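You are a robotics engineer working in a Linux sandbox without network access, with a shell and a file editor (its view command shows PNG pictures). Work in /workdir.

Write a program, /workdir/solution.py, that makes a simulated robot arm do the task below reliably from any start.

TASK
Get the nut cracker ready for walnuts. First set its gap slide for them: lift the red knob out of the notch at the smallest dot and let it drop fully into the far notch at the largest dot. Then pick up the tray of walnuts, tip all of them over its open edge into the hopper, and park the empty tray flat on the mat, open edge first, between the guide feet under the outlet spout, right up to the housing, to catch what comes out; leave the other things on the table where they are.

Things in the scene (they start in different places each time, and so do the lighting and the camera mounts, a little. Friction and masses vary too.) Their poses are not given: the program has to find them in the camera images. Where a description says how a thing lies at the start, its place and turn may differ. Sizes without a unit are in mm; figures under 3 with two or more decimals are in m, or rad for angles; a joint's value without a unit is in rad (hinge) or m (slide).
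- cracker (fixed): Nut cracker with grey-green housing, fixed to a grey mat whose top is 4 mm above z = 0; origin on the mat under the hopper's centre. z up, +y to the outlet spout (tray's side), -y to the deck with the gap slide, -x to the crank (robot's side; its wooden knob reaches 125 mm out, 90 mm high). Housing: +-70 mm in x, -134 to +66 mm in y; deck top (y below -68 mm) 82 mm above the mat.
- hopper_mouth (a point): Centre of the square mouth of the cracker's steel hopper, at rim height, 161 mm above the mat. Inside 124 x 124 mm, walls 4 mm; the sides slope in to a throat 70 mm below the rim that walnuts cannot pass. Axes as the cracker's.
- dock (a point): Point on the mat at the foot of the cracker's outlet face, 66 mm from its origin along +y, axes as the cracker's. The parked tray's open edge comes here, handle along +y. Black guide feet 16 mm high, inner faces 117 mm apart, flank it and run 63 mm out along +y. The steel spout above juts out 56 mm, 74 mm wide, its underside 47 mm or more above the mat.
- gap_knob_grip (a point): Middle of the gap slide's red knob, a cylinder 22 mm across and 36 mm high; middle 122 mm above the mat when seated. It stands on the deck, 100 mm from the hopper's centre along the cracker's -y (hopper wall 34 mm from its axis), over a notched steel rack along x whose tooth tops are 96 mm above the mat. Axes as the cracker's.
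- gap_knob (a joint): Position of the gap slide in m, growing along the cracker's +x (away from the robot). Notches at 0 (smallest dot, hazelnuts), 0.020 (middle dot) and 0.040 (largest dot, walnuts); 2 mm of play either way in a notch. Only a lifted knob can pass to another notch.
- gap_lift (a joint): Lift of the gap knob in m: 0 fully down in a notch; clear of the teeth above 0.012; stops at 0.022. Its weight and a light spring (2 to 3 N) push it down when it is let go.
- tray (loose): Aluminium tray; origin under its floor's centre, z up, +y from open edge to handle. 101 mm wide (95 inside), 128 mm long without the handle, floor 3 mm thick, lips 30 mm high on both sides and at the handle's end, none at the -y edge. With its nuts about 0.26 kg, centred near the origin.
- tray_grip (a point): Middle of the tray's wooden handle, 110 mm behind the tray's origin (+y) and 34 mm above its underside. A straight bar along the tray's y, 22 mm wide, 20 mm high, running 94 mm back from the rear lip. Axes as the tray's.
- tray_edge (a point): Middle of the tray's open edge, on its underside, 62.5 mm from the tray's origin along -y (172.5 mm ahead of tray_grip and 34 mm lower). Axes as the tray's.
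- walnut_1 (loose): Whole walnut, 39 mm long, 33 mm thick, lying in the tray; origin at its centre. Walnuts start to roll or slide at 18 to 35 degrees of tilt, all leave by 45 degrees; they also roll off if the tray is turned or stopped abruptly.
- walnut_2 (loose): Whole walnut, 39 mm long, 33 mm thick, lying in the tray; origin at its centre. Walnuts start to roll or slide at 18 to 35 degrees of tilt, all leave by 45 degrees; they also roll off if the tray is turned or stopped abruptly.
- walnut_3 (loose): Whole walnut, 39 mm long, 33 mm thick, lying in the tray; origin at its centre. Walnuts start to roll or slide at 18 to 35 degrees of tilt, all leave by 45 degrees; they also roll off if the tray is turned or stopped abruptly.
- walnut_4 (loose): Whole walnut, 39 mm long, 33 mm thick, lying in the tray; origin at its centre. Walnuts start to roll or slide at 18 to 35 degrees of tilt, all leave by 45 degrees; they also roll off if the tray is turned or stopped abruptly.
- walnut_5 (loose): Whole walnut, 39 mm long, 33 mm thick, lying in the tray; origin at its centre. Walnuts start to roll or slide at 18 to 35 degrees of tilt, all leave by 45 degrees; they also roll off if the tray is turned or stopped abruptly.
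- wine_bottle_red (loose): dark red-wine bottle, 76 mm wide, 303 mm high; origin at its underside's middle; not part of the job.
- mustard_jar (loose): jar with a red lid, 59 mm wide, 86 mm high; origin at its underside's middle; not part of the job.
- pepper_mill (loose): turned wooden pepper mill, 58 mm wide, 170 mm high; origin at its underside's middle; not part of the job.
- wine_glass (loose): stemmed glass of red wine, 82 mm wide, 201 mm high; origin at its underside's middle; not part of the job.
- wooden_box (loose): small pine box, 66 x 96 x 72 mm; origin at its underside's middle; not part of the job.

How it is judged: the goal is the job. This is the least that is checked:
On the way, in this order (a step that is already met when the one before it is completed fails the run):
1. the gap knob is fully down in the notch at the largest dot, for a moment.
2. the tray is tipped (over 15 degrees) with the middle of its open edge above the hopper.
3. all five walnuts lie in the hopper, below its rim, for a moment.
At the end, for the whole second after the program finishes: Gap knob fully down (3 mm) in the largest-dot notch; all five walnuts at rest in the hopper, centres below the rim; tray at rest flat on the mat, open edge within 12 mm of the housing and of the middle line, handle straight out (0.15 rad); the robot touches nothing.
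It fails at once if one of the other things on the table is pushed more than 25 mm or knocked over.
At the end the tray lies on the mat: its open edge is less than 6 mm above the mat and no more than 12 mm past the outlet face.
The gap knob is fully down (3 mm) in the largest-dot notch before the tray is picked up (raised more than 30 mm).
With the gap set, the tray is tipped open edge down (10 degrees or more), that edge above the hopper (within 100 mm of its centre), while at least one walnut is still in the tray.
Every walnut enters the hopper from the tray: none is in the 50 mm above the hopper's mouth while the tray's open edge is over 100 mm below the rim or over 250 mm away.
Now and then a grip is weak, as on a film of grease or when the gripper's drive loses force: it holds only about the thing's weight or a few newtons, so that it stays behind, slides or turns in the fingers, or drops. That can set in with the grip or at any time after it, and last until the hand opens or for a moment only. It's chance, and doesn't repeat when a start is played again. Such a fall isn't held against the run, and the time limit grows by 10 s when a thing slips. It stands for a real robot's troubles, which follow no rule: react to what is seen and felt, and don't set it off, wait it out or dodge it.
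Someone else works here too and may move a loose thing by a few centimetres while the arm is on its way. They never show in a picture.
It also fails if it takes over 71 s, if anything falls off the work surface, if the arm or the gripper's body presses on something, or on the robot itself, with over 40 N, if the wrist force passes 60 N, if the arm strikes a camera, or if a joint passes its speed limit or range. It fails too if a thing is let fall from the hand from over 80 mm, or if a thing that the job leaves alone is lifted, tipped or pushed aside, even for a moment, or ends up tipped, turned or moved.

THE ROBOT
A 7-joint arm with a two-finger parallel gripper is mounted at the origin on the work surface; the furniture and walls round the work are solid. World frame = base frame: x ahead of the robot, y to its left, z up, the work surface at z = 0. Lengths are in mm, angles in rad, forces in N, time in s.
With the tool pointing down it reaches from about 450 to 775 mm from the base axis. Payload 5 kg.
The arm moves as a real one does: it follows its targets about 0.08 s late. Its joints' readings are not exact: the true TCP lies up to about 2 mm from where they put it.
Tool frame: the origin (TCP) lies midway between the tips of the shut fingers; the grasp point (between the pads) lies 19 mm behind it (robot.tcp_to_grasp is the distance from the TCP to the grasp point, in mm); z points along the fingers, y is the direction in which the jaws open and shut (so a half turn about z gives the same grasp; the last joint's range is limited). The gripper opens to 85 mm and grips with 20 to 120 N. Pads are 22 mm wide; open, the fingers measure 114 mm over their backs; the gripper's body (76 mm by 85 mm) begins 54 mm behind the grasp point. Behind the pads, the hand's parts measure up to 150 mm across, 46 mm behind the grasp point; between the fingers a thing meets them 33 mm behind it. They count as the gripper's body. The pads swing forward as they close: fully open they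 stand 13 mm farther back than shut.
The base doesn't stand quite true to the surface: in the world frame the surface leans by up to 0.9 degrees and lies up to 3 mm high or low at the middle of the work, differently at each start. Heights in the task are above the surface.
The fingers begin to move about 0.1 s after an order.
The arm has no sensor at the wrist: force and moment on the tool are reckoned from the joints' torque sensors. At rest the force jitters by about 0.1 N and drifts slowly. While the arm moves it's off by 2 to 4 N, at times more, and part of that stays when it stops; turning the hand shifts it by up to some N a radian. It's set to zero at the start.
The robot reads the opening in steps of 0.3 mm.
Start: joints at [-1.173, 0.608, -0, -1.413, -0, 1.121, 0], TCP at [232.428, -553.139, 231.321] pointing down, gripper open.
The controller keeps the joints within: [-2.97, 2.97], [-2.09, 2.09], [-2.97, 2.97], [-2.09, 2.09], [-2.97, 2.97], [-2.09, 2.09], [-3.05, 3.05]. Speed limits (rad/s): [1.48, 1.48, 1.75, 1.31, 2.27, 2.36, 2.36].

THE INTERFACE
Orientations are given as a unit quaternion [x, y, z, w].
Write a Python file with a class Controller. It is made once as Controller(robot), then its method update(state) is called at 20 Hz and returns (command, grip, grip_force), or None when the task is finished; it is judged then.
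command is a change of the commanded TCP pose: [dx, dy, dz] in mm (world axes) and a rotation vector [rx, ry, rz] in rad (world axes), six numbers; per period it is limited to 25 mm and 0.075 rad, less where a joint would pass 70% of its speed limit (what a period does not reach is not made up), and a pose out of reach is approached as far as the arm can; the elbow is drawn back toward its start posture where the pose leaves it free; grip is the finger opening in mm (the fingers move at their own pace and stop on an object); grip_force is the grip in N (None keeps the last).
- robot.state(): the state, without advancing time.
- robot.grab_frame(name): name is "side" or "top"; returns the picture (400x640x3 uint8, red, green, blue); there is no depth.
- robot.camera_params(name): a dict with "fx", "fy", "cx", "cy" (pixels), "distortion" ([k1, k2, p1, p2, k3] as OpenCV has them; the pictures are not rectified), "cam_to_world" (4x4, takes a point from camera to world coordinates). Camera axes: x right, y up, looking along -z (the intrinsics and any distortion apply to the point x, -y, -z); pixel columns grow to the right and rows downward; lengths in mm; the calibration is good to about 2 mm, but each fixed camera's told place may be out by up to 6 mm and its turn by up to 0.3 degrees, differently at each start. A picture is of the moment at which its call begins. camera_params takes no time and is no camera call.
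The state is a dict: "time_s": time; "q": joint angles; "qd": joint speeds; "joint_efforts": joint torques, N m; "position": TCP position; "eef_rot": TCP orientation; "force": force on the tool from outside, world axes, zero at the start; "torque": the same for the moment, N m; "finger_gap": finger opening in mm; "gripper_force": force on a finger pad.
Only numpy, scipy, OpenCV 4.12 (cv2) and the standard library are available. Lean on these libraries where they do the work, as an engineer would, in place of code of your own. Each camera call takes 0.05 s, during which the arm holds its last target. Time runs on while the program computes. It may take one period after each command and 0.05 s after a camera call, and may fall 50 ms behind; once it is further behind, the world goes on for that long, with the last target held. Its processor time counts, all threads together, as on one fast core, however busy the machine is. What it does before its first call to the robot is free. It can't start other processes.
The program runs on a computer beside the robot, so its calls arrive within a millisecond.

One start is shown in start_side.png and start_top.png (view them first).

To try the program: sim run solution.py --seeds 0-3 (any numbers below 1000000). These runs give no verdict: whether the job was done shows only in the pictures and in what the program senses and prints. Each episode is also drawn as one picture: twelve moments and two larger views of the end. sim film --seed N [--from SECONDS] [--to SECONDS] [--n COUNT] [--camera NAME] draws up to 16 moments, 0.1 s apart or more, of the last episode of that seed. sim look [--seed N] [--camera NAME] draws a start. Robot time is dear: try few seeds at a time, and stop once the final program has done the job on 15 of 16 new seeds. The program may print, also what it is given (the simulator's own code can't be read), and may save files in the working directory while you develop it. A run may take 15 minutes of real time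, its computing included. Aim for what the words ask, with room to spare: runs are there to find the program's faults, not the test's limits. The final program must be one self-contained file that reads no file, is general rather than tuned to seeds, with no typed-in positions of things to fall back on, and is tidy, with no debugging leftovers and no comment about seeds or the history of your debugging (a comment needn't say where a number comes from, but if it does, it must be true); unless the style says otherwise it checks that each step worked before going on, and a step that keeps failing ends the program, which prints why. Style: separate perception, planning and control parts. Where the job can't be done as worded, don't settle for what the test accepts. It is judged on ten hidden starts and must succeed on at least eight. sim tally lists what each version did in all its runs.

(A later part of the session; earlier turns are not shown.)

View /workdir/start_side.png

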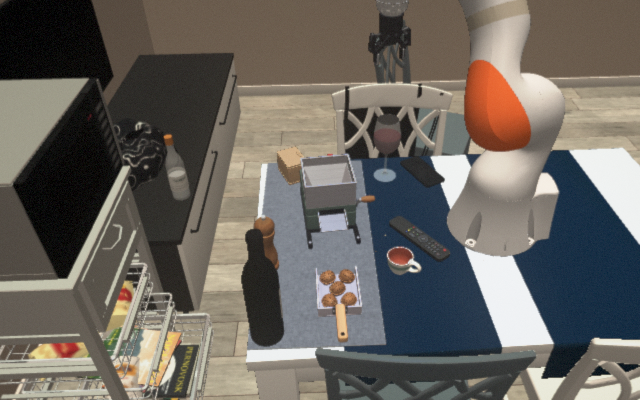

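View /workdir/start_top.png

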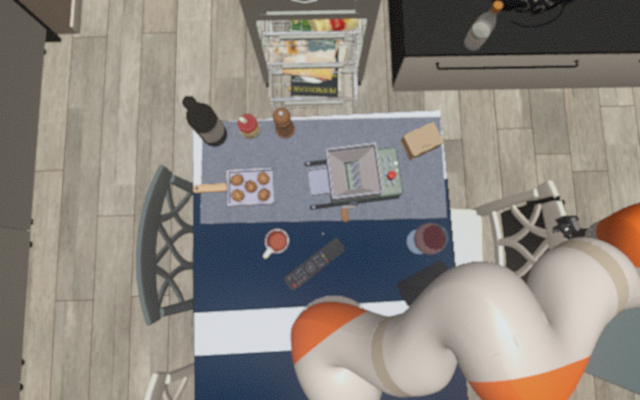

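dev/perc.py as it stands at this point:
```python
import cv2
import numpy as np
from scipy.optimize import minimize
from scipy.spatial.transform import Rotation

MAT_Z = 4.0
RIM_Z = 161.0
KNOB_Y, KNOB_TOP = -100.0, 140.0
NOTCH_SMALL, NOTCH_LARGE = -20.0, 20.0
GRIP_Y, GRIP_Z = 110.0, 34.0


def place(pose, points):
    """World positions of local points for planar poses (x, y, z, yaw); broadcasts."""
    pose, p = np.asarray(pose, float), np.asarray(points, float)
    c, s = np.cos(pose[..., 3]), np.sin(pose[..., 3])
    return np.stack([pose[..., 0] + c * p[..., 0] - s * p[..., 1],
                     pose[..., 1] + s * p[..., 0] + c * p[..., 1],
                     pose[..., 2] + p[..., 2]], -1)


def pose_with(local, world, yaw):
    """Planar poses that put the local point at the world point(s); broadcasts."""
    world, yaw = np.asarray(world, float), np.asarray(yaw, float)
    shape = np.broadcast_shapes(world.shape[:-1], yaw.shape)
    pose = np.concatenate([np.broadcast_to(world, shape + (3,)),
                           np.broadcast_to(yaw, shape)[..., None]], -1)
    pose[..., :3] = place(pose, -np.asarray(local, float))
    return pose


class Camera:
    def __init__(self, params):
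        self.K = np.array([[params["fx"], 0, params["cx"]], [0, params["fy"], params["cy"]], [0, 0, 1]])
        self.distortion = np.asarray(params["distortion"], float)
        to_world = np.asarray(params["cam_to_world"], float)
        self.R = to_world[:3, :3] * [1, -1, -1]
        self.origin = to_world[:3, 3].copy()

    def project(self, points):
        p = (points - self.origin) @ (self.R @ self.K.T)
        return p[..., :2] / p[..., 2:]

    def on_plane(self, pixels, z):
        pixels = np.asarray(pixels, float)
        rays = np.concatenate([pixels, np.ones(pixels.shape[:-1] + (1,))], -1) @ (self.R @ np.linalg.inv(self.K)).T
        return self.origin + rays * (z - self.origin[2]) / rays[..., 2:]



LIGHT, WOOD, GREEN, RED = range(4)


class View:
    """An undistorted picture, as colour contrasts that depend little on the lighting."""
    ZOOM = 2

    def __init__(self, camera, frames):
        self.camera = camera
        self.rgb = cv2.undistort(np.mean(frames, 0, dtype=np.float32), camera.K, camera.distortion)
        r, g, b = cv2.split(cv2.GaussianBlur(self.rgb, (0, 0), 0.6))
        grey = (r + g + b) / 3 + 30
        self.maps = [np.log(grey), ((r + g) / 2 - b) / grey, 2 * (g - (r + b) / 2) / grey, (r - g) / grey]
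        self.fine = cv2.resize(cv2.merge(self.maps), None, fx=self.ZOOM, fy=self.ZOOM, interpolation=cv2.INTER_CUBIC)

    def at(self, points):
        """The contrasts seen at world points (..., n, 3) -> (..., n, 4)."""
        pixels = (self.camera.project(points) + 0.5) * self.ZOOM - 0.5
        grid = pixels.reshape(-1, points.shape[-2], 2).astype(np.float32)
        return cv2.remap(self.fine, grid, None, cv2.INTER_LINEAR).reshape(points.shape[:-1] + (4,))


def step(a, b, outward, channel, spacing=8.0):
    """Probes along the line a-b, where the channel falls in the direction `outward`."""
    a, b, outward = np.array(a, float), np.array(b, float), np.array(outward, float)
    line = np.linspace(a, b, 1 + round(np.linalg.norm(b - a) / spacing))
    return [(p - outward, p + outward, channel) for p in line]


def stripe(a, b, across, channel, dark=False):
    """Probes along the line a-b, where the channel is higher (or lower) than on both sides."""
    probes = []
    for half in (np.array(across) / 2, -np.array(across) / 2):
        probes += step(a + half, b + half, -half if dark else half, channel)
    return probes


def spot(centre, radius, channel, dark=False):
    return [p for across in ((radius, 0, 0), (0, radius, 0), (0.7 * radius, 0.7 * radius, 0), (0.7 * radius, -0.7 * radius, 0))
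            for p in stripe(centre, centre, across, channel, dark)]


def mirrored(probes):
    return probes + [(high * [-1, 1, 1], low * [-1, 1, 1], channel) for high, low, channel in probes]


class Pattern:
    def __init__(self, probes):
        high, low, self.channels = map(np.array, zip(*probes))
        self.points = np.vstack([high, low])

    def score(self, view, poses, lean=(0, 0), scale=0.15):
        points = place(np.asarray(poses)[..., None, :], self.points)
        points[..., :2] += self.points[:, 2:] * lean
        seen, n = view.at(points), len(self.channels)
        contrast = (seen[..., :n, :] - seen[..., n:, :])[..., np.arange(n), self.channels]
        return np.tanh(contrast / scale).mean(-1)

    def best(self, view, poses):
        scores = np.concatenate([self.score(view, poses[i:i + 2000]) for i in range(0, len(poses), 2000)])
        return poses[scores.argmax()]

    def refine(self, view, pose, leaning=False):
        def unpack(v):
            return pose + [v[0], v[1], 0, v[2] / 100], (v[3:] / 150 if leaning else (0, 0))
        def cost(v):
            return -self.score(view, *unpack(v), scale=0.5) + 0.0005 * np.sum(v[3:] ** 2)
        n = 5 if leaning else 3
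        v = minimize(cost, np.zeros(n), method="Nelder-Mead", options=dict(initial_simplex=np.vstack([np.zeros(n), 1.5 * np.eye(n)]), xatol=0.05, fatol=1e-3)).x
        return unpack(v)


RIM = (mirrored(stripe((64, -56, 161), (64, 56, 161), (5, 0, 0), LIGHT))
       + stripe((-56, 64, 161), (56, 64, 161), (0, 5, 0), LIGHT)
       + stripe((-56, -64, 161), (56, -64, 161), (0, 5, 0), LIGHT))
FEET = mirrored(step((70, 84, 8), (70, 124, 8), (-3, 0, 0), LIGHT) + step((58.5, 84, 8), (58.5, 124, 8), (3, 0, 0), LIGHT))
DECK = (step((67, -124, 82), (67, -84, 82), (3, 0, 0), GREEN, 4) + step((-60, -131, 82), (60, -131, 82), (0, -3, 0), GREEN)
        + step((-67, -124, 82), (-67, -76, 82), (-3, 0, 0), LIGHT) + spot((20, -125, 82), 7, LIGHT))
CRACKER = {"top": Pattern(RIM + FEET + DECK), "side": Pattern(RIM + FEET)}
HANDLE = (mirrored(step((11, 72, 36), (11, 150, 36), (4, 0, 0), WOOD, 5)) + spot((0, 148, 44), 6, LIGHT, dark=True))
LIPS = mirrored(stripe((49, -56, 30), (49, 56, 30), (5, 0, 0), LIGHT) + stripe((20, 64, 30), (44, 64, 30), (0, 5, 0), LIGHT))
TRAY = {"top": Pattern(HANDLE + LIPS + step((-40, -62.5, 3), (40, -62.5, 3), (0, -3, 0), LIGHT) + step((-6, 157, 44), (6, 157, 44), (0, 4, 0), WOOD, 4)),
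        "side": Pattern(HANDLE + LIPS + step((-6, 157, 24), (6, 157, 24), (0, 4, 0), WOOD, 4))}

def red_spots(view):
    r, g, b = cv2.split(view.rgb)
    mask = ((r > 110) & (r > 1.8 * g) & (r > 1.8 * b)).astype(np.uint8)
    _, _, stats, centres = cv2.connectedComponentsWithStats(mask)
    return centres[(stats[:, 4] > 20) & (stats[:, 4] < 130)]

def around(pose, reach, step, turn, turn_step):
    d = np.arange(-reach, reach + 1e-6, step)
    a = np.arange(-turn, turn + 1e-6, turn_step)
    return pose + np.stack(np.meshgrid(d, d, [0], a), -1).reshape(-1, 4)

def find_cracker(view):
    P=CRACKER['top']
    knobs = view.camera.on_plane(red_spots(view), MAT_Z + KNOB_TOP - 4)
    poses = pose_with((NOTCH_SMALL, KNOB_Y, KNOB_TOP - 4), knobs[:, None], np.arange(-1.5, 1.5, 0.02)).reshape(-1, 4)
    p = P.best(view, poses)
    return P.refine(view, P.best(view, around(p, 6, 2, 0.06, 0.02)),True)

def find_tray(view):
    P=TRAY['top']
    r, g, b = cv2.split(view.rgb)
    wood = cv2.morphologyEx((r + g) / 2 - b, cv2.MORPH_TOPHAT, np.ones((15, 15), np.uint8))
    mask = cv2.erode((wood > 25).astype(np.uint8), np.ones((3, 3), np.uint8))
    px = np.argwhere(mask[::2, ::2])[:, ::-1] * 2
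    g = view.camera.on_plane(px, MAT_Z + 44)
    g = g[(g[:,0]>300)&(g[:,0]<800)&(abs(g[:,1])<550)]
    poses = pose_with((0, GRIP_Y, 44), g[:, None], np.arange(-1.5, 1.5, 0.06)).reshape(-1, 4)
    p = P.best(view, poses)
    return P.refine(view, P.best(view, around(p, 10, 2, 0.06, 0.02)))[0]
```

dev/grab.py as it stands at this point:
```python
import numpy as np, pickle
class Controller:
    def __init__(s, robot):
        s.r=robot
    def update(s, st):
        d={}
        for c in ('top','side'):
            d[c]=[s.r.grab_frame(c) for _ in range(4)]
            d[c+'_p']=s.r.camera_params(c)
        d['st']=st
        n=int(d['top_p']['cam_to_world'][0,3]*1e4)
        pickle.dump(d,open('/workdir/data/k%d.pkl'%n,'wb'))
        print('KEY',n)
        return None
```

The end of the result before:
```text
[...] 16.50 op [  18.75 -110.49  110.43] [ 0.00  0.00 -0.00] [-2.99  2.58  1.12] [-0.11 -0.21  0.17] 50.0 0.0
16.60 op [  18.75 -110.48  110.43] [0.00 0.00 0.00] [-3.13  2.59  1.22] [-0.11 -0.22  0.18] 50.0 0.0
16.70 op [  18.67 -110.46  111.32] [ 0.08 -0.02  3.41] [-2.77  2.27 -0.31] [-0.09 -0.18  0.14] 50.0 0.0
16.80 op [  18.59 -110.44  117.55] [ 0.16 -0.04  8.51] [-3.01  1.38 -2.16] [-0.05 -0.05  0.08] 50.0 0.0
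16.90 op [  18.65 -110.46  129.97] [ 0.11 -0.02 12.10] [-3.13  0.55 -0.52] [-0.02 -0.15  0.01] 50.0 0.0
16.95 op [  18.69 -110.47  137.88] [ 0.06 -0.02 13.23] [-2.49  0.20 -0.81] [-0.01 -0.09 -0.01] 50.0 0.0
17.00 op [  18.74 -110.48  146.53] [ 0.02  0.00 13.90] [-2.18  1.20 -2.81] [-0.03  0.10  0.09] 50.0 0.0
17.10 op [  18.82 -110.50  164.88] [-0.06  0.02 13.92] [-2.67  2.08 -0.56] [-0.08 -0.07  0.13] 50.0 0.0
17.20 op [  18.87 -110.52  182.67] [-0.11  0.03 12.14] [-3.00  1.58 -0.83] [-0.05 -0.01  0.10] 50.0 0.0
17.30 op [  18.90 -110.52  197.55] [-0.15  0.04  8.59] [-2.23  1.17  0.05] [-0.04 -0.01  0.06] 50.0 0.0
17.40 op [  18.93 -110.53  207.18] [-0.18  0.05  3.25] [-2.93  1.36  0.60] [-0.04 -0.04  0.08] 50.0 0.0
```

```bash
cd /workdir; python3 - <<'E'
t=open('dev/perc.py').read()
t=t[:t.index('def find_cracker')]
t+='''
class Failure(Exception):
    pass


class Cracker:
    def __init__(self, pose, lean):
        self.pose, self.lean = np.array(pose, float), np.array(lean, float)
        self.yaw = self.pose[3]
        self.x, self.y, _ = Rotation.from_euler("z", self.yaw).as_matrix().T

    def at(self, x, y, z):
        return place(self.pose, (x, y, z)) + np.append(self.lean * z, 0)


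class Eyes:
    def __init__(self, robot):
        self.robot = robot
        self.cameras = {name: Camera(robot.camera_params(name)) for name in ("top", "side")}
        self.sightings = {}

    def look(self, name, frames=1):
        return View(self.cameras[name], [self.robot.grab_frame(name) for _ in range(frames)])

    def find_cracker(self, top, side):
        knobs = top.camera.on_plane(red_spots(top), MAT_Z + KNOB_TOP - 4)
        poses = pose_with((NOTCH_SMALL, KNOB_Y, KNOB_TOP - 4), knobs[:, None], np.arange(-1.5, 1.5, 0.02))
        pose = CRACKER["top"].best(top, poses.reshape(-1, 4))
        for name, view, search in (("top", top, (6, 2, 0.06, 0.02)), ("side", side, (30, 3, 0.02, 0.02))):
            pose, lean = CRACKER[name].refine(view, CRACKER[name].best(view, around(pose, *search)), True)
            self.sightings[name] = Cracker(pose, lean)
        a, b = self.sightings["top"], self.sightings["side"]
        return Cracker(a.pose + (b.pose - a.pose) * [0.5, 0.3, 0, 0.5], (a.lean + b.lean) / 2)

    def calibrate(self, cracker):
        for name, seen in self.sightings.items():
            self.cameras[name].origin += cracker.at(0, 66, 30) - seen.at(0, 66, 30)

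    def search_tray(self, view):
        P=TRAY['top']
        r, g, b = cv2.split(view.rgb)
        wood = cv2.morphologyEx((r + g) / 2 - b, cv2.MORPH_TOPHAT, np.ones((15, 15), np.uint8))
        mask = cv2.erode((wood > 25).astype(np.uint8), np.ones((3, 3), np.uint8))
        px = np.argwhere(mask[::2, ::2])[:, ::-1] * 2
        g = view.camera.on_plane(px, MAT_Z + 44)
        g = g[(g[:,0]>300)&(g[:,0]<800)&(abs(g[:,1])<550)]
        poses = pose_with((0, GRIP_Y, 44), g[:, None], np.arange(-1.5, 1.5, 0.06)).reshape(-1, 4)
        p = P.best(view, poses)
        return P.refine(view, P.best(view, around(p, 10, 2, 0.06, 0.02)))[0]

    def track_tray(self, pose, wide=True):
        view=self.look("side"); P=TRAY["side"]
        if wide:
            pose=P.best(view, around(pose, 60, 5, 0.3, 0.075))
        pose=P.refine(view, P.best(view, around(pose, 8, 2, 0.06, 0.02)))[0]
        print('track',pose.round(3),P.score(view,pose))
        return pose


PERIOD=0.05
UP=np.array([0,0,1.])
def hand_rotation(yaw, pitch=0.0):
    return Rotation.from_euler("xz", [pitch, yaw]) * Rotation.from_matrix([[0, 1, 0], [1, 0, 0], [0, 0, -1]])

class Arm:
    def __init__(self, state):
        self.state=state
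        self.p, self.R = state["position"].copy(), Rotation.from_quat(state["eef_rot"])
        self.opening, self.grip_force = 85.0, 20.0
    def send(self, p, R):
        change = np.r_[p - self.p, (R * self.R.inv()).as_rotvec()]
        self.p, self.R = p, R
        return change, self.opening, self.grip_force
    def wait(self, seconds):
        for _ in range(round(seconds / PERIOD)):
            yield self.send(self.p, self.R)
    def follow(self, path, seconds):
        n = max(2, round(seconds / PERIOD))
        for u in np.arange(1, n + 1) / n:
            yield self.send(*path(u * u * (3 - 2 * u)))
    def move(self, p, R=None, speed=350, accel=1200):
        p0, R0 = self.p, self.R
        turn = ((R0 if R is None else R) * R0.inv()).as_rotvec()
        d, a = np.linalg.norm(p - p0), np.linalg.norm(turn)
        seconds = max(1.5 * d / speed, np.sqrt(6 * d / accel), 1.5 * a / 1.2, np.sqrt(6 * a / 4))
        yield from self.follow(lambda s: (p0 + s * (p - p0), Rotation.from_rotvec(s * turn) * R0), seconds)
    def touch(self, direction, distance, speed, force=6):
        """Returns the TCP position at first contact, or None."""
        yield from self.wait(0.15)
        start, rest = self.p, self.state["force"].copy()
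        n = int(np.ceil(distance / speed / PERIOD))
        for i in range(1, n + 4):
            yield self.send(start + direction * distance * min(i / n, 1), self.R)
            load = (rest - self.state["force"]) @ direction
            if load > force:
                contact = self.state["position"] - direction * load / 18
                yield self.send(contact - 0.3 * direction, self.R)
                return contact
        return None
    def fingers(self, opening, force=None):
        self.opening = opening
        self.grip_force = force or self.grip_force
        yield from self.wait(0.2)
        for _ in range(20):
            before = self.state["finger_gap"]
            yield from self.wait(0.05)
            if abs(self.state["finger_gap"] - before) < 0.5:
                break
        return self.state["finger_gap"]

HOLD_Y=94.
class Controller:
    def __init__(self, robot):
        self.eyes=Eyes(robot); self.arm=Arm(robot.state()); self.steps=self.run(); self.tag=''
    def update(self, state):
        self.arm.state=state
        try:
            return next(self.steps, None)
        except Failure as why:
            print('stopped',why); return None
    def snap(self): 
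        self.eyes.look('top'); self.eyes.look('side')
    def run(self):
        arm, eyes = self.arm, self.eyes
        top, side = eyes.look("top",2), eyes.look("side",2)
        c = eyes.find_cracker(top, side)
        R = hand_rotation(c.yaw)
        arm.opening=60
        yield from arm.move(arm.p+60*UP)
        yield from arm.move(c.at(-20,-108,250),R)
        yield from arm.move(c.at(-20,-108,138))
        p = yield from arm.touch(c.y, 55, 20)
        dy=(p+11*c.y-c.at(0,-66,161))@c.y
        c=Cracker(c.pose+np.r_[dy*c.y,0],c.lean)
        yield from arm.move(c.at(-20,-100,138))
        yield from arm.move(c.at(-20,-100,111))
        p = yield from arm.touch(c.x, 40, 20)
        dx=(p-c.at(-20,-100,120))@c.x-(arm.state['finger_gap']/2-11+2)
        c=Cracker(c.pose+np.r_[dx*c.x,0],c.lean)
        print('dx,dy',dx,dy,[ (s.pose-c.pose).round(3) for s in eyes.sightings.values()])
        eyes.calibrate(c)
        tray=eyes.search_tray(top); print('tray',tray)
        self.tag='knob'
        yield from arm.move(c.at(-20,-100,111))
        print((yield from arm.fingers(0,30)))
        yield from arm.move(arm.p+17*UP,speed=50)
        print('slide',(yield from arm.touch(c.x,40,25,8)))
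        yield from arm.fingers(32)
        yield from arm.move(c.at(20,-100,111))
        p=yield from arm.touch(-c.x,12,15)
        print('notch',(p-c.at(20,-100,111))@c.x+arm.state['finger_gap']/2-11)
        yield from arm.move(c.at(20,-100,111))
        arm.opening=56
        yield from arm.move(c.at(20,-100,230))
        self.tag='go'
        def grip(t,dz): return place(t,(0,HOLD_Y,17+dz))
        yield from arm.move(grip(tray,215),hand_rotation(tray[3]))
        self.snap()
        tray=eyes.track_tray(tray)
        yield from arm.move(grip(tray,70),hand_rotation(tray[3]))
        self.snap()
        tray=eyes.track_tray(tray)
        yield from arm.move(grip(tray,0),hand_rotation(tray[3]),speed=120)
        self.snap()
        eyes.track_tray(tray,False)
        self.tag='grip'
        print((yield from arm.fingers(0,120)))
        yield from arm.wait(.2)
        self.tag='lift'
        edge=np.array([0,HOLD_Y+62.5,17])
        def hold(e,yaw,pitch): return e+Rotation.from_euler('xz',[pitch,yaw]).apply(edge),hand_rotation(yaw,pitch)
        yield from arm.move(arm.p+15*UP)
        yield from arm.wait(.2)
        self.snap()
        e=place(tray,(0,-62.5,190))
        yield from arm.move(*hold(e,tray[3],-.12))
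        self.tag='carry'
        yield from arm.move(*hold(c.at(0,36,186),c.yaw,-.12),accel=900)
        self.snap()
        self.tag='pour'
        def pour(s): return hold(c.at(0,36,186-16*s),c.yaw,-.12+s*1.03)
        yield from arm.follow(pour,2.6)
        yield from arm.wait(.6)
        self.snap()
        self.tag='back'
        yield from arm.move(*hold(c.at(0,90,200),c.yaw,.4))
        yield from arm.move(*hold(c.at(0,142,180),c.yaw,0))
        self.snap()
        yield from arm.move(*hold(c.at(0,142,8),c.yaw,0))
        self.snap()
        self.tag='down'
        p=yield from arm.touch(-UP,14,8,4)
        print('down',p-hold(c.at(0,142,0),c.yaw,0)[0])
        yield from arm.move(arm.p+3*UP)
        self.tag='in'
        p=yield from arm.touch(-c.y,60,60,8)
        p=yield from arm.touch(-c.y,30,20,6)
        print('in',(p-hold(c.at(0,66,0),c.yaw,0)[0])@c.y)
        yield from arm.move(arm.p+2*c.y-2*UP)
        self.snap()
        yield from arm.fingers(50)
        yield from arm.move(arm.p+250*UP)
        self.snap()
        t=eyes.track_tray(pose_with((0,-62.5,0),c.at(0,66,0),c.yaw),False)
        e=place(t,(0,-62.5,0))-c.at(0,66,0); print('final',e@c.x,e@c.y,t[3]-c.yaw)
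        self.cracker=c
'''
open('dev/v0.py','w').write(t)
E
cat > dev/tail.py <<'E'

import pickle, zlib
_Base = Controller
class _Robot:
    def __init__(s, r): s.r=r; s.frames=[]; s.tcp_to_grasp=r.tcp_to_grasp
    def state(s): return s.r.state()
    def camera_params(s,n): return s.r.camera_params(n)
    def grab_frame(s,n):
        f=s.r.grab_frame(n); s.frames.append((n,len(s.log),f)); return f
class Controller(_Base):
    def __init__(s, robot):
        s._r=_Robot(robot); s._r.log=[]; super().__init__(s._r)
        s._key=int(robot.camera_params('top')['cam_to_world'][0,3]*1e4); print('KEY',s._key)
    def update(s, st):
        try: out=super().update(st)
        except Exception:
            import traceback; print(traceback.format_exc()); out=None
        g=s.steps; names=[]
        while g is not None and getattr(g,'gi_frame',None): names.append(g.gi_code.co_name); g=g.gi_yieldfrom
        s._r.log.append(dict(st,cp=s.arm.p.copy(),tag=getattr(s,'tag','') or '/'.join(names[1:])))
        if out is None or (st['time_s']>69 and not hasattr(s,'_d')):
            s._d=1
            pickle.dump(dict(log=s._r.log,frames=s._r.frames,cams={n:(c.K,c.distortion,c.R,c.origin) for n,c in s.eyes.cameras.items()},params={n:s._r.camera_params(n) for n in ('top','side')},
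              cracker=(s.cracker.pose,s.cracker.lean) if getattr(s,'cracker',None) else None),open('/workdir/data/k%d.pkl'%s._key,'wb'))
        return out
E
cat > dev/go.sh <<'E'
#!/bin/bash
cd /workdir; cat $1 dev/tail.py > dev/logged.py; [ -n "$3" ] && cat $3 >> dev/logged.py; sim run dev/logged.py --seeds $2 > dev/log; grep -v KEY dev/log
python3 - <<'P'
import re,os
for s,k in re.findall(r'seed (\d+):.*?KEY (\d+)',open('/workdir/dev/log').read(),re.S):
    if os.path.exists(f'/workdir/data/k{k}.pkl'): os.rename(f'/workdir/data/k{k}.pkl',f'/workdir/data/r{s}.pkl')
P
E
chmod +x dev/go.sh; dev/go.sh dev/v0.py 2-3
```

```text
seed 2: ran (33.72 s, 0.53 s of it while the program computed)
  peaks (forces smoothed over 0.04 s; joint_speed as a share of its limit): {'wrist_N': 18.36, 'joint_speed': 0.62}
  printed:
    dx,dy -4.596586260429152 -7.9492180079226715 [array([3.045e+00, 2.244e+00, 0.000e+00, 1.000e-03]), array([ 7.1770e+00,  2.0194e+01,  0.0000e+00, -1.0000e-03])]
    tray [ 4.64567388e+02  1.58588131e+02  4.00000000e+00 -4.45061708e-01]
    21.096999999999998
    slide None
    notch -2.0074946223186476
    track [ 4.61313e+02  1.49846e+02  4.00000e+00 -4.54000e-01] 0.8926301
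    track [ 4.61372e+02  1.49679e+02  4.00000e+00 -4.52000e-01] 0.80936307
    track [ 4.61266e+02  1.49182e+02  4.00000e+00 -4.52000e-01] 0.5800233
    20.229999999999997
    down [0.01476447 0.01099646 4.86587729]
    in -4.8196219529517
    track [ 4.73216e+02  7.55990e+01  4.00000e+00 -7.30000e-02] 0.75639606
    final -0.5143234943121776 -1.5657645959168744 -0.007031920788754087
seed 3: ran (35.65 s, 0.5 s of it while the program computed)
  peaks (forces smoothed over 0.04 s; joint_speed as a share of its limit): {'wrist_N': 14.29, 'joint_speed': 0.6}
  printed:
    dx,dy 2.3458012963567683 2.7228709609329584 [array([-1.299, -3.605,  0.   ,  0.008]), array([-2.661, -1.586,  0.   , -0.008])]
    tray [4.35282813e+02 2.62532481e+02 4.00000000e+00 2.39268063e-01]
    21.096999999999998
    slide None
    notch -1.8851814554659114
    track [4.34357e+02 2.63972e+02 4.00000e+00 2.23000e-01] 0.8806831
    track [4.34069e+02 2.63995e+02 4.00000e+00 2.23000e-01] 0.76443946
    track [4.33826e+02 2.63893e+02 4.00000e+00 2.18000e-01] 0.42860615
    19.940999999999995
    down [-0.05755749  0.02154055  5.29955531]
    in 2.136342997230055
    track [4.19495e+02 2.66620e+01 4.00000e+00 1.16000e-01] 0.7531857
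    final -1.906989415257567 5.861701103321065 -0.01137052210524353
seed 2 drawn, picture: /workdir/pics/film_23_2.png
seed 3 drawn, picture: /workdir/pics/film_23_3.png
2 run
```

View /workdir/pics/film_23_2.png

```bash
cd /workdir; cat > dev/fr.py <<'E'
import pickle,cv2,numpy as np,sys
d=pickle.load(open(f'/workdir/data/r{sys.argv[1]}.pkl','rb'))
for c,(x0,y0,x1,y1) in (('top',(170,80,450,260)),('side',(220,90,440,360))):
    ims=[]
    for n,i,f in d['frames']:
        if n!=c or (ims and i==last): continue
        last=i
        im=cv2.resize(f[y0:y1,x0:x1,::-1],None,fx=1.7,fy=1.7,interpolation=cv2.INTER_CUBIC)
        cv2.putText(im,'%.1f'%d['log'][min(i,len(d['log'])-1)]['time_s'],(5,20),0,.7,(0,255,255),2);ims.append(im)
    k=4 if c=='top' else 5
    while len(ims)%k: ims.append(0*ims[0])
    cv2.imwrite(f'/workdir/dev/f_{c}.png',np.vstack([np.hstack(ims[i:i+k]) for i in range(0,len(ims),k)]))
E
python3 dev/fr.py 2
cat > dev/pl.py <<'E'
import pickle,numpy as np,sys
from scipy.spatial.transform import Rotation as Ro
np.set_printoptions(precision=2,suppress=True,linewidth=200,floatmode='fixed')
d=pickle.load(open(f'/workdir/data/r{sys.argv[1]}.pkl','rb'));c=d['cracker'][0]
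C=Ro.from_euler('z',c[3]).as_matrix()
for l in d['log'][::int(sys.argv[4])]:
    if float(sys.argv[2])<l['time_s']<float(sys.argv[3]):
        R=Ro.from_quat(l['eef_rot']).as_matrix()
        print('%.2f'%l['time_s'],((l['position']-c[:3])@C).round(1),l['force']@C,'Tjaw %.2f'%(l['torque']@R[:,1]),'%.2f %.2f'%(l['torque']@R[:,0],l['torque']@R[:,2]),'%.1f %.1f'%(l['finger_gap'],l['gripper_force']),l['tag'])
E
python3 dev/pl.py 2 16.5 32.5 3
```

View /workdir/dev/f_top.png

View /workdir/dev/f_side.png

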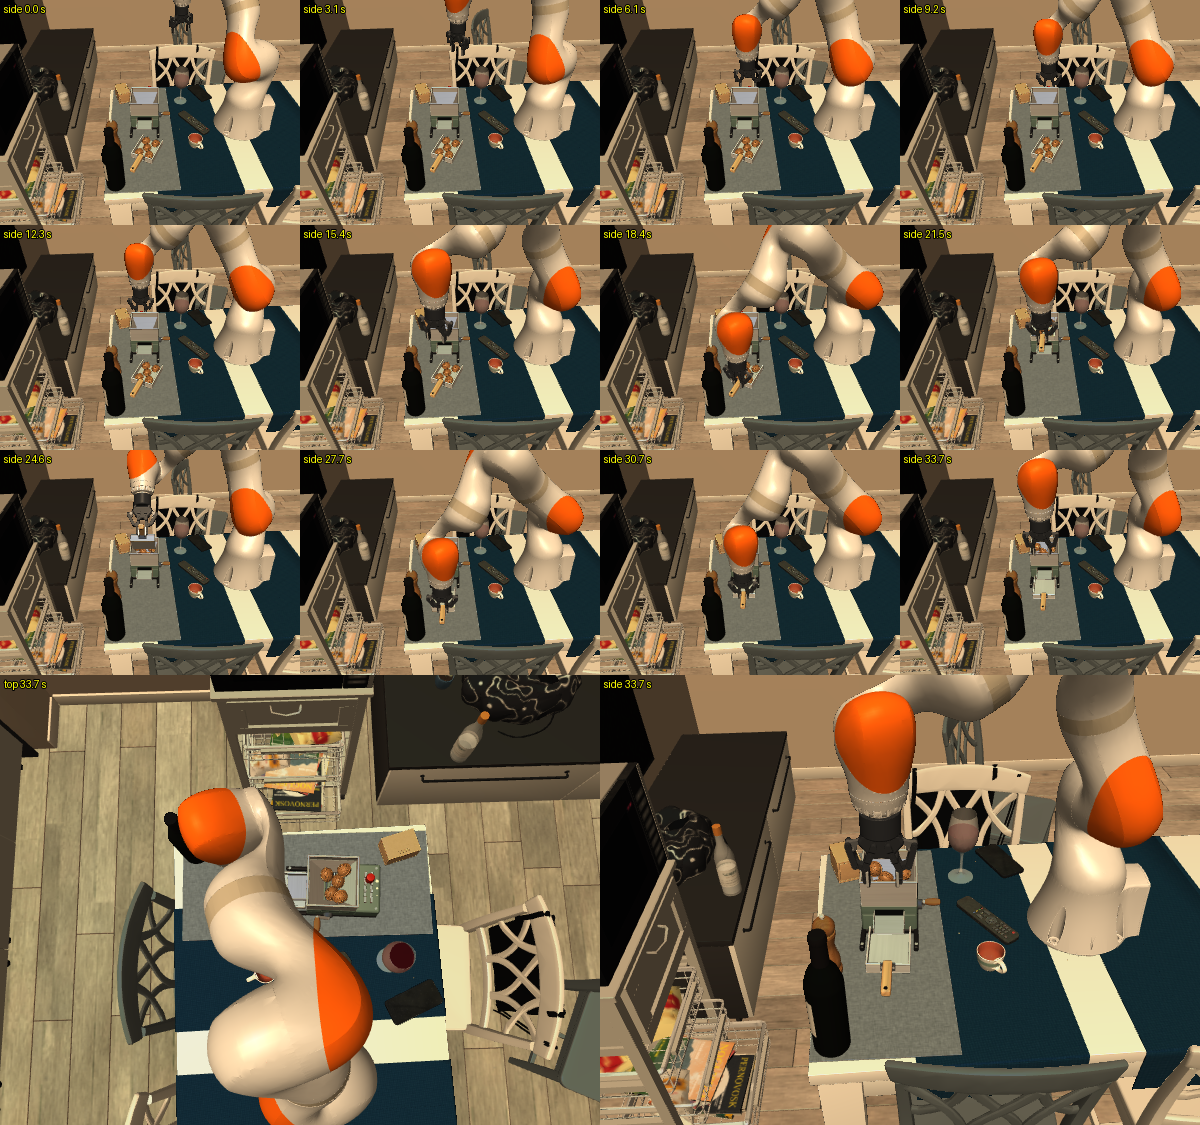

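```text
16.57 [ 19.40 290.40 134.90] [-2.87  2.88  0.21] Tjaw -0.07 -0.21 -0.10 56.1 0.0 go
16.72 [ 18.80 288.30 103.70] [-1.43  0.73 -2.15] Tjaw -0.01 -0.02 -0.00 56.1 0.0 go
17.07 [ 18.70 287.30  86.90] [-2.31  0.44  0.42] Tjaw 0.02 -0.10 0.05 56.1 0.0 go
17.23 [ 18.80 287.30  83.00] [-2.61  1.10  0.56] Tjaw 0.01 -0.09 0.03 56.1 0.0 go
17.38 [ 18.80 287.30  71.30] [-2.64  1.42  0.48] Tjaw -0.01 -0.12 0.01 56.1 0.0 go
17.52 [ 18.70 287.20  55.00] [-1.44  1.81 -0.41] Tjaw -0.05 -0.04 -0.07 56.1 0.0 go
17.68 [ 18.70 287.20  38.00] [-1.69  1.50 -0.34] Tjaw -0.03 -0.09 -0.03 56.1 0.0 go
17.82 [ 18.60 287.10  24.30] [-2.44  1.94 -0.26] Tjaw -0.03 -0.16 -0.04 56.1 0.0 go
18.12 [ 18.60 287.10  17.00] [-1.97  1.53  0.33] Tjaw -0.03 -0.13 -0.04 56.1 0.0 grip
18.27 [ 18.60 287.10  17.00] [-1.85  1.67  0.43] Tjaw -0.03 -0.14 -0.03 42.8 0.0 grip
18.43 [ 18.60 287.20  17.00] [-3.88  1.61 10.56] Tjaw -0.33 0.04 -0.19 20.8 70.8 grip
18.57 [ 18.70 287.10  17.20] [-3.21  0.40  9.71] Tjaw -0.50 0.08 -0.09 20.2 116.7 grip
18.73 [ 18.70 287.10  17.20] [-3.17  0.45  9.79] Tjaw -0.50 0.09 -0.09 20.2 116.7 lift
18.88 [ 18.50 287.00  20.70] [-1.93  2.13 -3.73] Tjaw 0.14 -0.11 -0.08 20.2 117.3 lift
19.02 [ 18.70 287.20  30.60] [-2.55  2.30 -1.71] Tjaw 0.12 -0.11 -0.06 20.2 117.3 lift
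19.18 [ 18.60 287.10  31.90] [-3.15  2.44 -3.61] Tjaw 0.13 -0.06 -0.05 20.2 117.3 lift
19.43 [ 18.40 287.00  35.80] [-2.00  1.50 -6.35] Tjaw 0.15 0.00 -0.05 20.2 117.3 lift
19.57 [ 18.50 287.10  56.70] [-3.90  1.76 -4.42] Tjaw 0.21 -0.13 0.02 20.2 117.3 lift
19.73 [ 18.80 287.40  90.50] [-1.73  0.68 -3.70] Tjaw 0.25 -0.04 0.00 20.2 117.3 lift
19.88 [ 19.00 287.70 128.90] [-2.19  1.73 -3.13] Tjaw 0.27 -0.04 -0.04 20.2 117.3 lift
20.02 [ 19.10 288.00 162.90] [-1.80  1.71 -2.47] Tjaw 0.29 0.02 -0.03 20.2 117.4 lift
20.18 [ 19.20 288.10 184.00] [-2.74  1.78 -1.90] Tjaw 0.36 0.04 0.02 20.2 117.5 carry
20.32 [ 18.40 285.10 187.80] [-1.85  3.42 -3.54] Tjaw 0.47 -0.01 -0.03 20.2 117.3 carry
20.48 [ 15.30 269.50 187.20] [-0.55  3.17 -3.15] Tjaw 0.38 -0.04 -0.11 20.2 117.3 carry
20.62 [ 10.60 245.10 186.20] [-2.40  1.79 -3.59] Tjaw 0.36 -0.05 -0.06 20.2 117.4 carry
20.77 [  5.50 219.50 185.20] [-2.01  0.91 -2.99] Tjaw 0.28 -0.10 -0.08 20.2 117.3 carry
20.93 [  1.60 200.10 184.40] [-3.52  1.41 -2.56] Tjaw 0.15 -0.18 -0.19 20.2 117.3 carry
21.18 [  0.20 193.20 184.20] [-2.45  3.86 -3.59] Tjaw 0.24 -0.06 -0.26 20.2 117.3 pour
21.32 [  0.20 193.30 186.00] [-1.93  3.57 -4.13] Tjaw 0.24 -0.04 -0.22 20.2 117.3 pour
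21.48 [  0.20 193.20 190.40] [-1.87  2.38 -3.30] Tjaw 0.25 -0.07 -0.10 20.2 117.4 pour
21.62 [  0.10 192.80 196.90] [-1.93  1.18 -3.03] Tjaw 0.19 -0.09 -0.07 20.2 117.3 pour
21.77 [  0.10 191.80 205.20] [-2.63  1.21 -3.09] Tjaw 0.11 -0.08 -0.06 20.2 117.3 pour
21.93 [  0.10 189.80 215.00] [-1.66  0.59 -2.77] Tjaw 0.00 -0.09 -0.01 20.2 117.3 pour
22.07 [  0.10 186.80 225.70] [-1.12  0.79 -3.52] Tjaw -0.11 0.02 -0.02 20.2 117.4 pour
22.23 [  0.00 182.50 236.90] [-2.00  2.51 -2.46] Tjaw -0.32 -0.06 -0.16 20.2 117.3 pour
22.38 [  0.10 176.90 248.10] [-1.54  0.16 -2.50] Tjaw -0.41 -0.07 0.02 20.2 117.4 pour
22.52 [  0.10 170.20 259.00] [-2.65  0.39 -3.18] Tjaw -0.49 -0.10 0.01 19.9 124.3 pour
22.68 [  0.10 162.50 269.10] [-2.92  0.12 -2.25] Tjaw -0.68 -0.10 0.03 19.9 127.6 pour
22.82 [  0.10 154.20 278.10] [-2.39  1.19 -1.42] Tjaw -0.85 -0.08 -0.08 19.9 127.4 pour
22.98 [  0.20 145.70 285.90] [-3.01  1.20 -0.94] Tjaw -0.98 -0.11 -0.10 19.9 127.4 pour
23.12 [  0.20 137.60 292.20] [-3.55 -0.14 -0.72] Tjaw -1.05 -0.20 -0.03 19.9 127.4 pour
23.27 [  0.20 130.30 297.10] [-2.86  0.85 -1.06] Tjaw -1.16 -0.10 -0.10 19.9 127.4 pour
23.43 [  0.20 124.40 300.70] [-3.44 -0.08 -0.74] Tjaw -1.20 -0.19 -0.07 19.9 127.4 pour
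23.57 [  0.20 120.30 302.90] [-3.27 -0.04 -0.84] Tjaw -1.24 -0.18 -0.07 19.9 127.4 pour
23.73 [  0.30 118.50 303.80] [-3.40 -0.14 -1.26] Tjaw -1.23 -0.17 -0.04 19.9 127.4 pour
23.88 [  0.20 118.40 303.90] [-3.33  0.07 -0.56] Tjaw -1.23 -0.20 -0.06 19.9 127.4 pour
24.02 [  0.20 118.40 303.90] [-3.48  0.30 -0.62] Tjaw -1.24 -0.19 -0.07 19.9 127.4 pour
24.18 [  0.20 118.40 303.90] [-3.15  0.25 -0.64] Tjaw -1.24 -0.18 -0.07 19.9 127.4 pour
24.43 [  0.20 118.60 303.90] [-3.31 -0.38 -0.62] Tjaw -1.28 -0.19 -0.08 19.9 127.4 back
24.57 [  0.30 125.20 301.90] [-2.50 -2.72 -0.82] Tjaw -1.30 -0.22 -0.05 19.9 127.4 back
24.73 [  0.30 145.30 296.80] [-2.93 -1.89 -1.27] Tjaw -1.10 -0.22 0.01 19.9 127.4 back
24.88 [  0.10 172.60 289.90] [-1.35 -0.73  0.10] Tjaw -0.91 -0.21 -0.04 19.9 127.4 back
25.02 [ -0.00 199.90 283.20] [-2.23  1.29 -2.47] Tjaw -0.62 -0.06 0.03 19.9 127.4 back
25.18 [  0.00 220.40 278.30] [-1.94  2.64 -3.20] Tjaw -0.40 0.01 0.04 19.9 127.3 back
25.32 [  0.20 228.00 275.80] [-2.43 -0.42 -2.73] Tjaw -0.52 0.03 0.02 19.9 127.3 back
25.48 [  0.40 237.10 265.00] [-4.38 -0.71  0.31] Tjaw -0.55 -0.25 -0.08 19.9 127.4 back
25.62 [  0.20 255.40 244.50] [-3.04  0.11 -1.19] Tjaw -0.30 -0.15 -0.02 19.9 127.3 back
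25.77 [  0.10 276.30 221.50] [-2.59  1.72 -0.84] Tjaw -0.08 -0.22 -0.06 19.9 127.3 back
25.93 [ -0.00 292.70 203.40] [-0.86  2.85 -2.45] Tjaw 0.17 -0.10 -0.04 19.9 127.3 back
26.18 [  0.20 298.40 195.80] [-1.79  0.44  0.57] Tjaw 0.09 -0.14 -0.02 19.9 127.3 back
26.32 [  0.40 298.40 181.00] [-3.64  0.50 -1.10] Tjaw 0.11 -0.08 -0.00 19.9 127.3 back
26.48 [  0.40 298.50 150.20] [-2.11  0.85 -1.60] Tjaw 0.09 -0.08 -0.05 19.9 127.3 back
26.62 [  0.30 298.50 111.20] [-3.43 -0.85 -1.69] Tjaw 0.17 -0.18 0.10 19.9 127.3 back
26.77 [  0.10 298.50  72.20] [-3.25  1.62 -2.11] Tjaw 0.06 -0.20 -0.10 19.9 127.3 back
26.93 [ -0.10 298.40  41.10] [-2.60  1.03 -3.42] Tjaw 0.10 -0.14 -0.05 19.9 127.3 back
27.18 [ -0.10 298.40  25.00] [-2.78  0.67 -2.64] Tjaw 0.10 -0.10 -0.03 19.9 127.3 down
27.32 [ -0.00 298.50  24.90] [-3.03  0.53 -2.18] Tjaw 0.10 -0.09 -0.02 19.9 127.3 down
27.48 [ -0.00 298.50  24.00] [-2.88 -0.03 -2.32] Tjaw 0.13 -0.11 0.04 19.9 127.3 down
27.62 [ -0.00 298.50  22.80] [-2.85  0.39 -0.87] Tjaw 0.01 -0.16 0.01 19.9 127.3 down
27.77 [  0.00 298.50  21.60] [-2.64  1.33  1.93] Tjaw -0.27 -0.19 -0.02 19.9 127.8 down
27.93 [ -0.00 298.40  23.00] [-2.64  0.80 -2.18] Tjaw 0.02 -0.13 -0.04 19.9 127.5 in
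28.07 [  0.00 298.50  25.10] [-1.83  1.69 -2.55] Tjaw 0.06 -0.03 -0.11 19.9 127.4 in
28.23 [ -0.10 294.00  25.10] [-2.73  1.97 -1.77] Tjaw 0.07 -0.14 -0.10 19.9 127.4 in
28.38 [ -0.00 285.10  25.10] [-2.06  1.33 -1.75] Tjaw 0.07 -0.12 -0.07 19.9 127.4 in
28.52 [ -0.00 276.10  25.10] [-2.06  0.44 -2.20] Tjaw 0.11 -0.08 -0.02 19.9 127.4 in
28.68 [ -0.00 267.10  25.10] [-0.99  0.61 -1.32] Tjaw 0.10 -0.09 -0.04 19.9 127.4 in
28.82 [ -0.00 258.10  25.10] [-1.24  1.29 -0.98] Tjaw 0.06 -0.15 -0.09 19.9 127.4 in
28.98 [ -0.00 249.10  25.10] [-2.13  2.24 -2.27] Tjaw 0.04 -0.08 -0.16 19.9 127.4 in
29.12 [ -0.00 240.30  25.10] [-2.31 -1.00 -2.37] Tjaw -0.02 -0.07 -0.04 19.9 127.4 in
29.27 [ -0.00 238.50  25.10] [-2.34  0.19 -2.12] Tjaw 0.12 -0.11 0.02 19.9 127.4 in
29.43 [ -0.00 238.40  25.10] [-2.43  0.79 -1.72] Tjaw 0.15 -0.14 0.01 19.9 127.4 in
29.57 [ -0.00 236.00  25.10] [-2.66  0.53 -1.79] Tjaw 0.10 -0.14 -0.03 19.9 127.4 in
29.73 [ -0.00 233.00  25.10] [-2.69  0.71 -1.69] Tjaw 0.10 -0.12 -0.03 19.9 127.4 in
29.88 [ -0.00 230.00  25.10] [-3.69  0.19 -1.92] Tjaw 0.10 -0.17 0.01 19.9 127.4 in
30.02 [ -0.00 227.00  25.10] [-3.80 -0.08 -1.95] Tjaw 0.12 -0.17 0.03 19.9 127.4 in
30.18 [ -0.00 224.00  25.10] [-3.00  1.34 -2.24] Tjaw 0.08 -0.10 -0.07 19.9 127.4 in
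30.32 [ -0.00 221.00  25.10] [-3.04  1.23 -1.35] Tjaw 0.07 -0.18 -0.07 19.9 127.4 in
30.48 [ -0.00 218.00  25.10] [-3.07  0.98 -1.66] Tjaw 0.08 -0.16 -0.05 19.9 127.4 in
30.62 [  0.00 217.60  25.10] [-3.24  1.18 -1.53] Tjaw 0.16 -0.15 -0.07 19.9 127.3 in
30.88 [ -0.10 220.00  23.10] [-2.57  1.02 -2.29] Tjaw 0.08 -0.09 -0.05 19.9 127.3 in
31.02 [ -0.00 220.00  23.10] [-2.60  0.62 -0.16] Tjaw -0.02 -0.09 -0.03 40.7 0.0 in
31.18 [ -0.00 220.00  23.10] [-2.66  0.79 -0.21] Tjaw -0.03 -0.09 -0.03 50.0 0.0 in
31.32 [ -0.20 219.90  27.40] [-1.84  1.46 -2.94] Tjaw -0.05 -0.01 -0.10 50.0 0.0 in
31.48 [ -0.20 219.90  50.70] [-1.76  1.76 -2.23] Tjaw -0.06 -0.02 -0.13 50.0 0.0 in
31.62 [  0.00 220.00  90.60] [-2.33  2.27 -1.23] Tjaw -0.09 -0.07 -0.15 50.0 0.0 in
31.77 [  0.20 220.10 139.30] [-1.99  2.08 -1.35] Tjaw -0.07 0.00 -0.15 50.0 0.0 in
31.93 [  0.30 220.10 189.40] [-3.38  0.66  0.87] Tjaw -0.02 -0.16 -0.01 50.0 0.0 in
32.08 [  0.30 220.10 233.20] [-2.54  1.12 -0.34] Tjaw -0.03 0.02 -0.06 50.0 0.0 in
32.23 [  0.20 220.10 263.10] [-2.79  1.47  1.86] Tjaw -0.06 -0.10 -0.09 50.0 0.0 in
```

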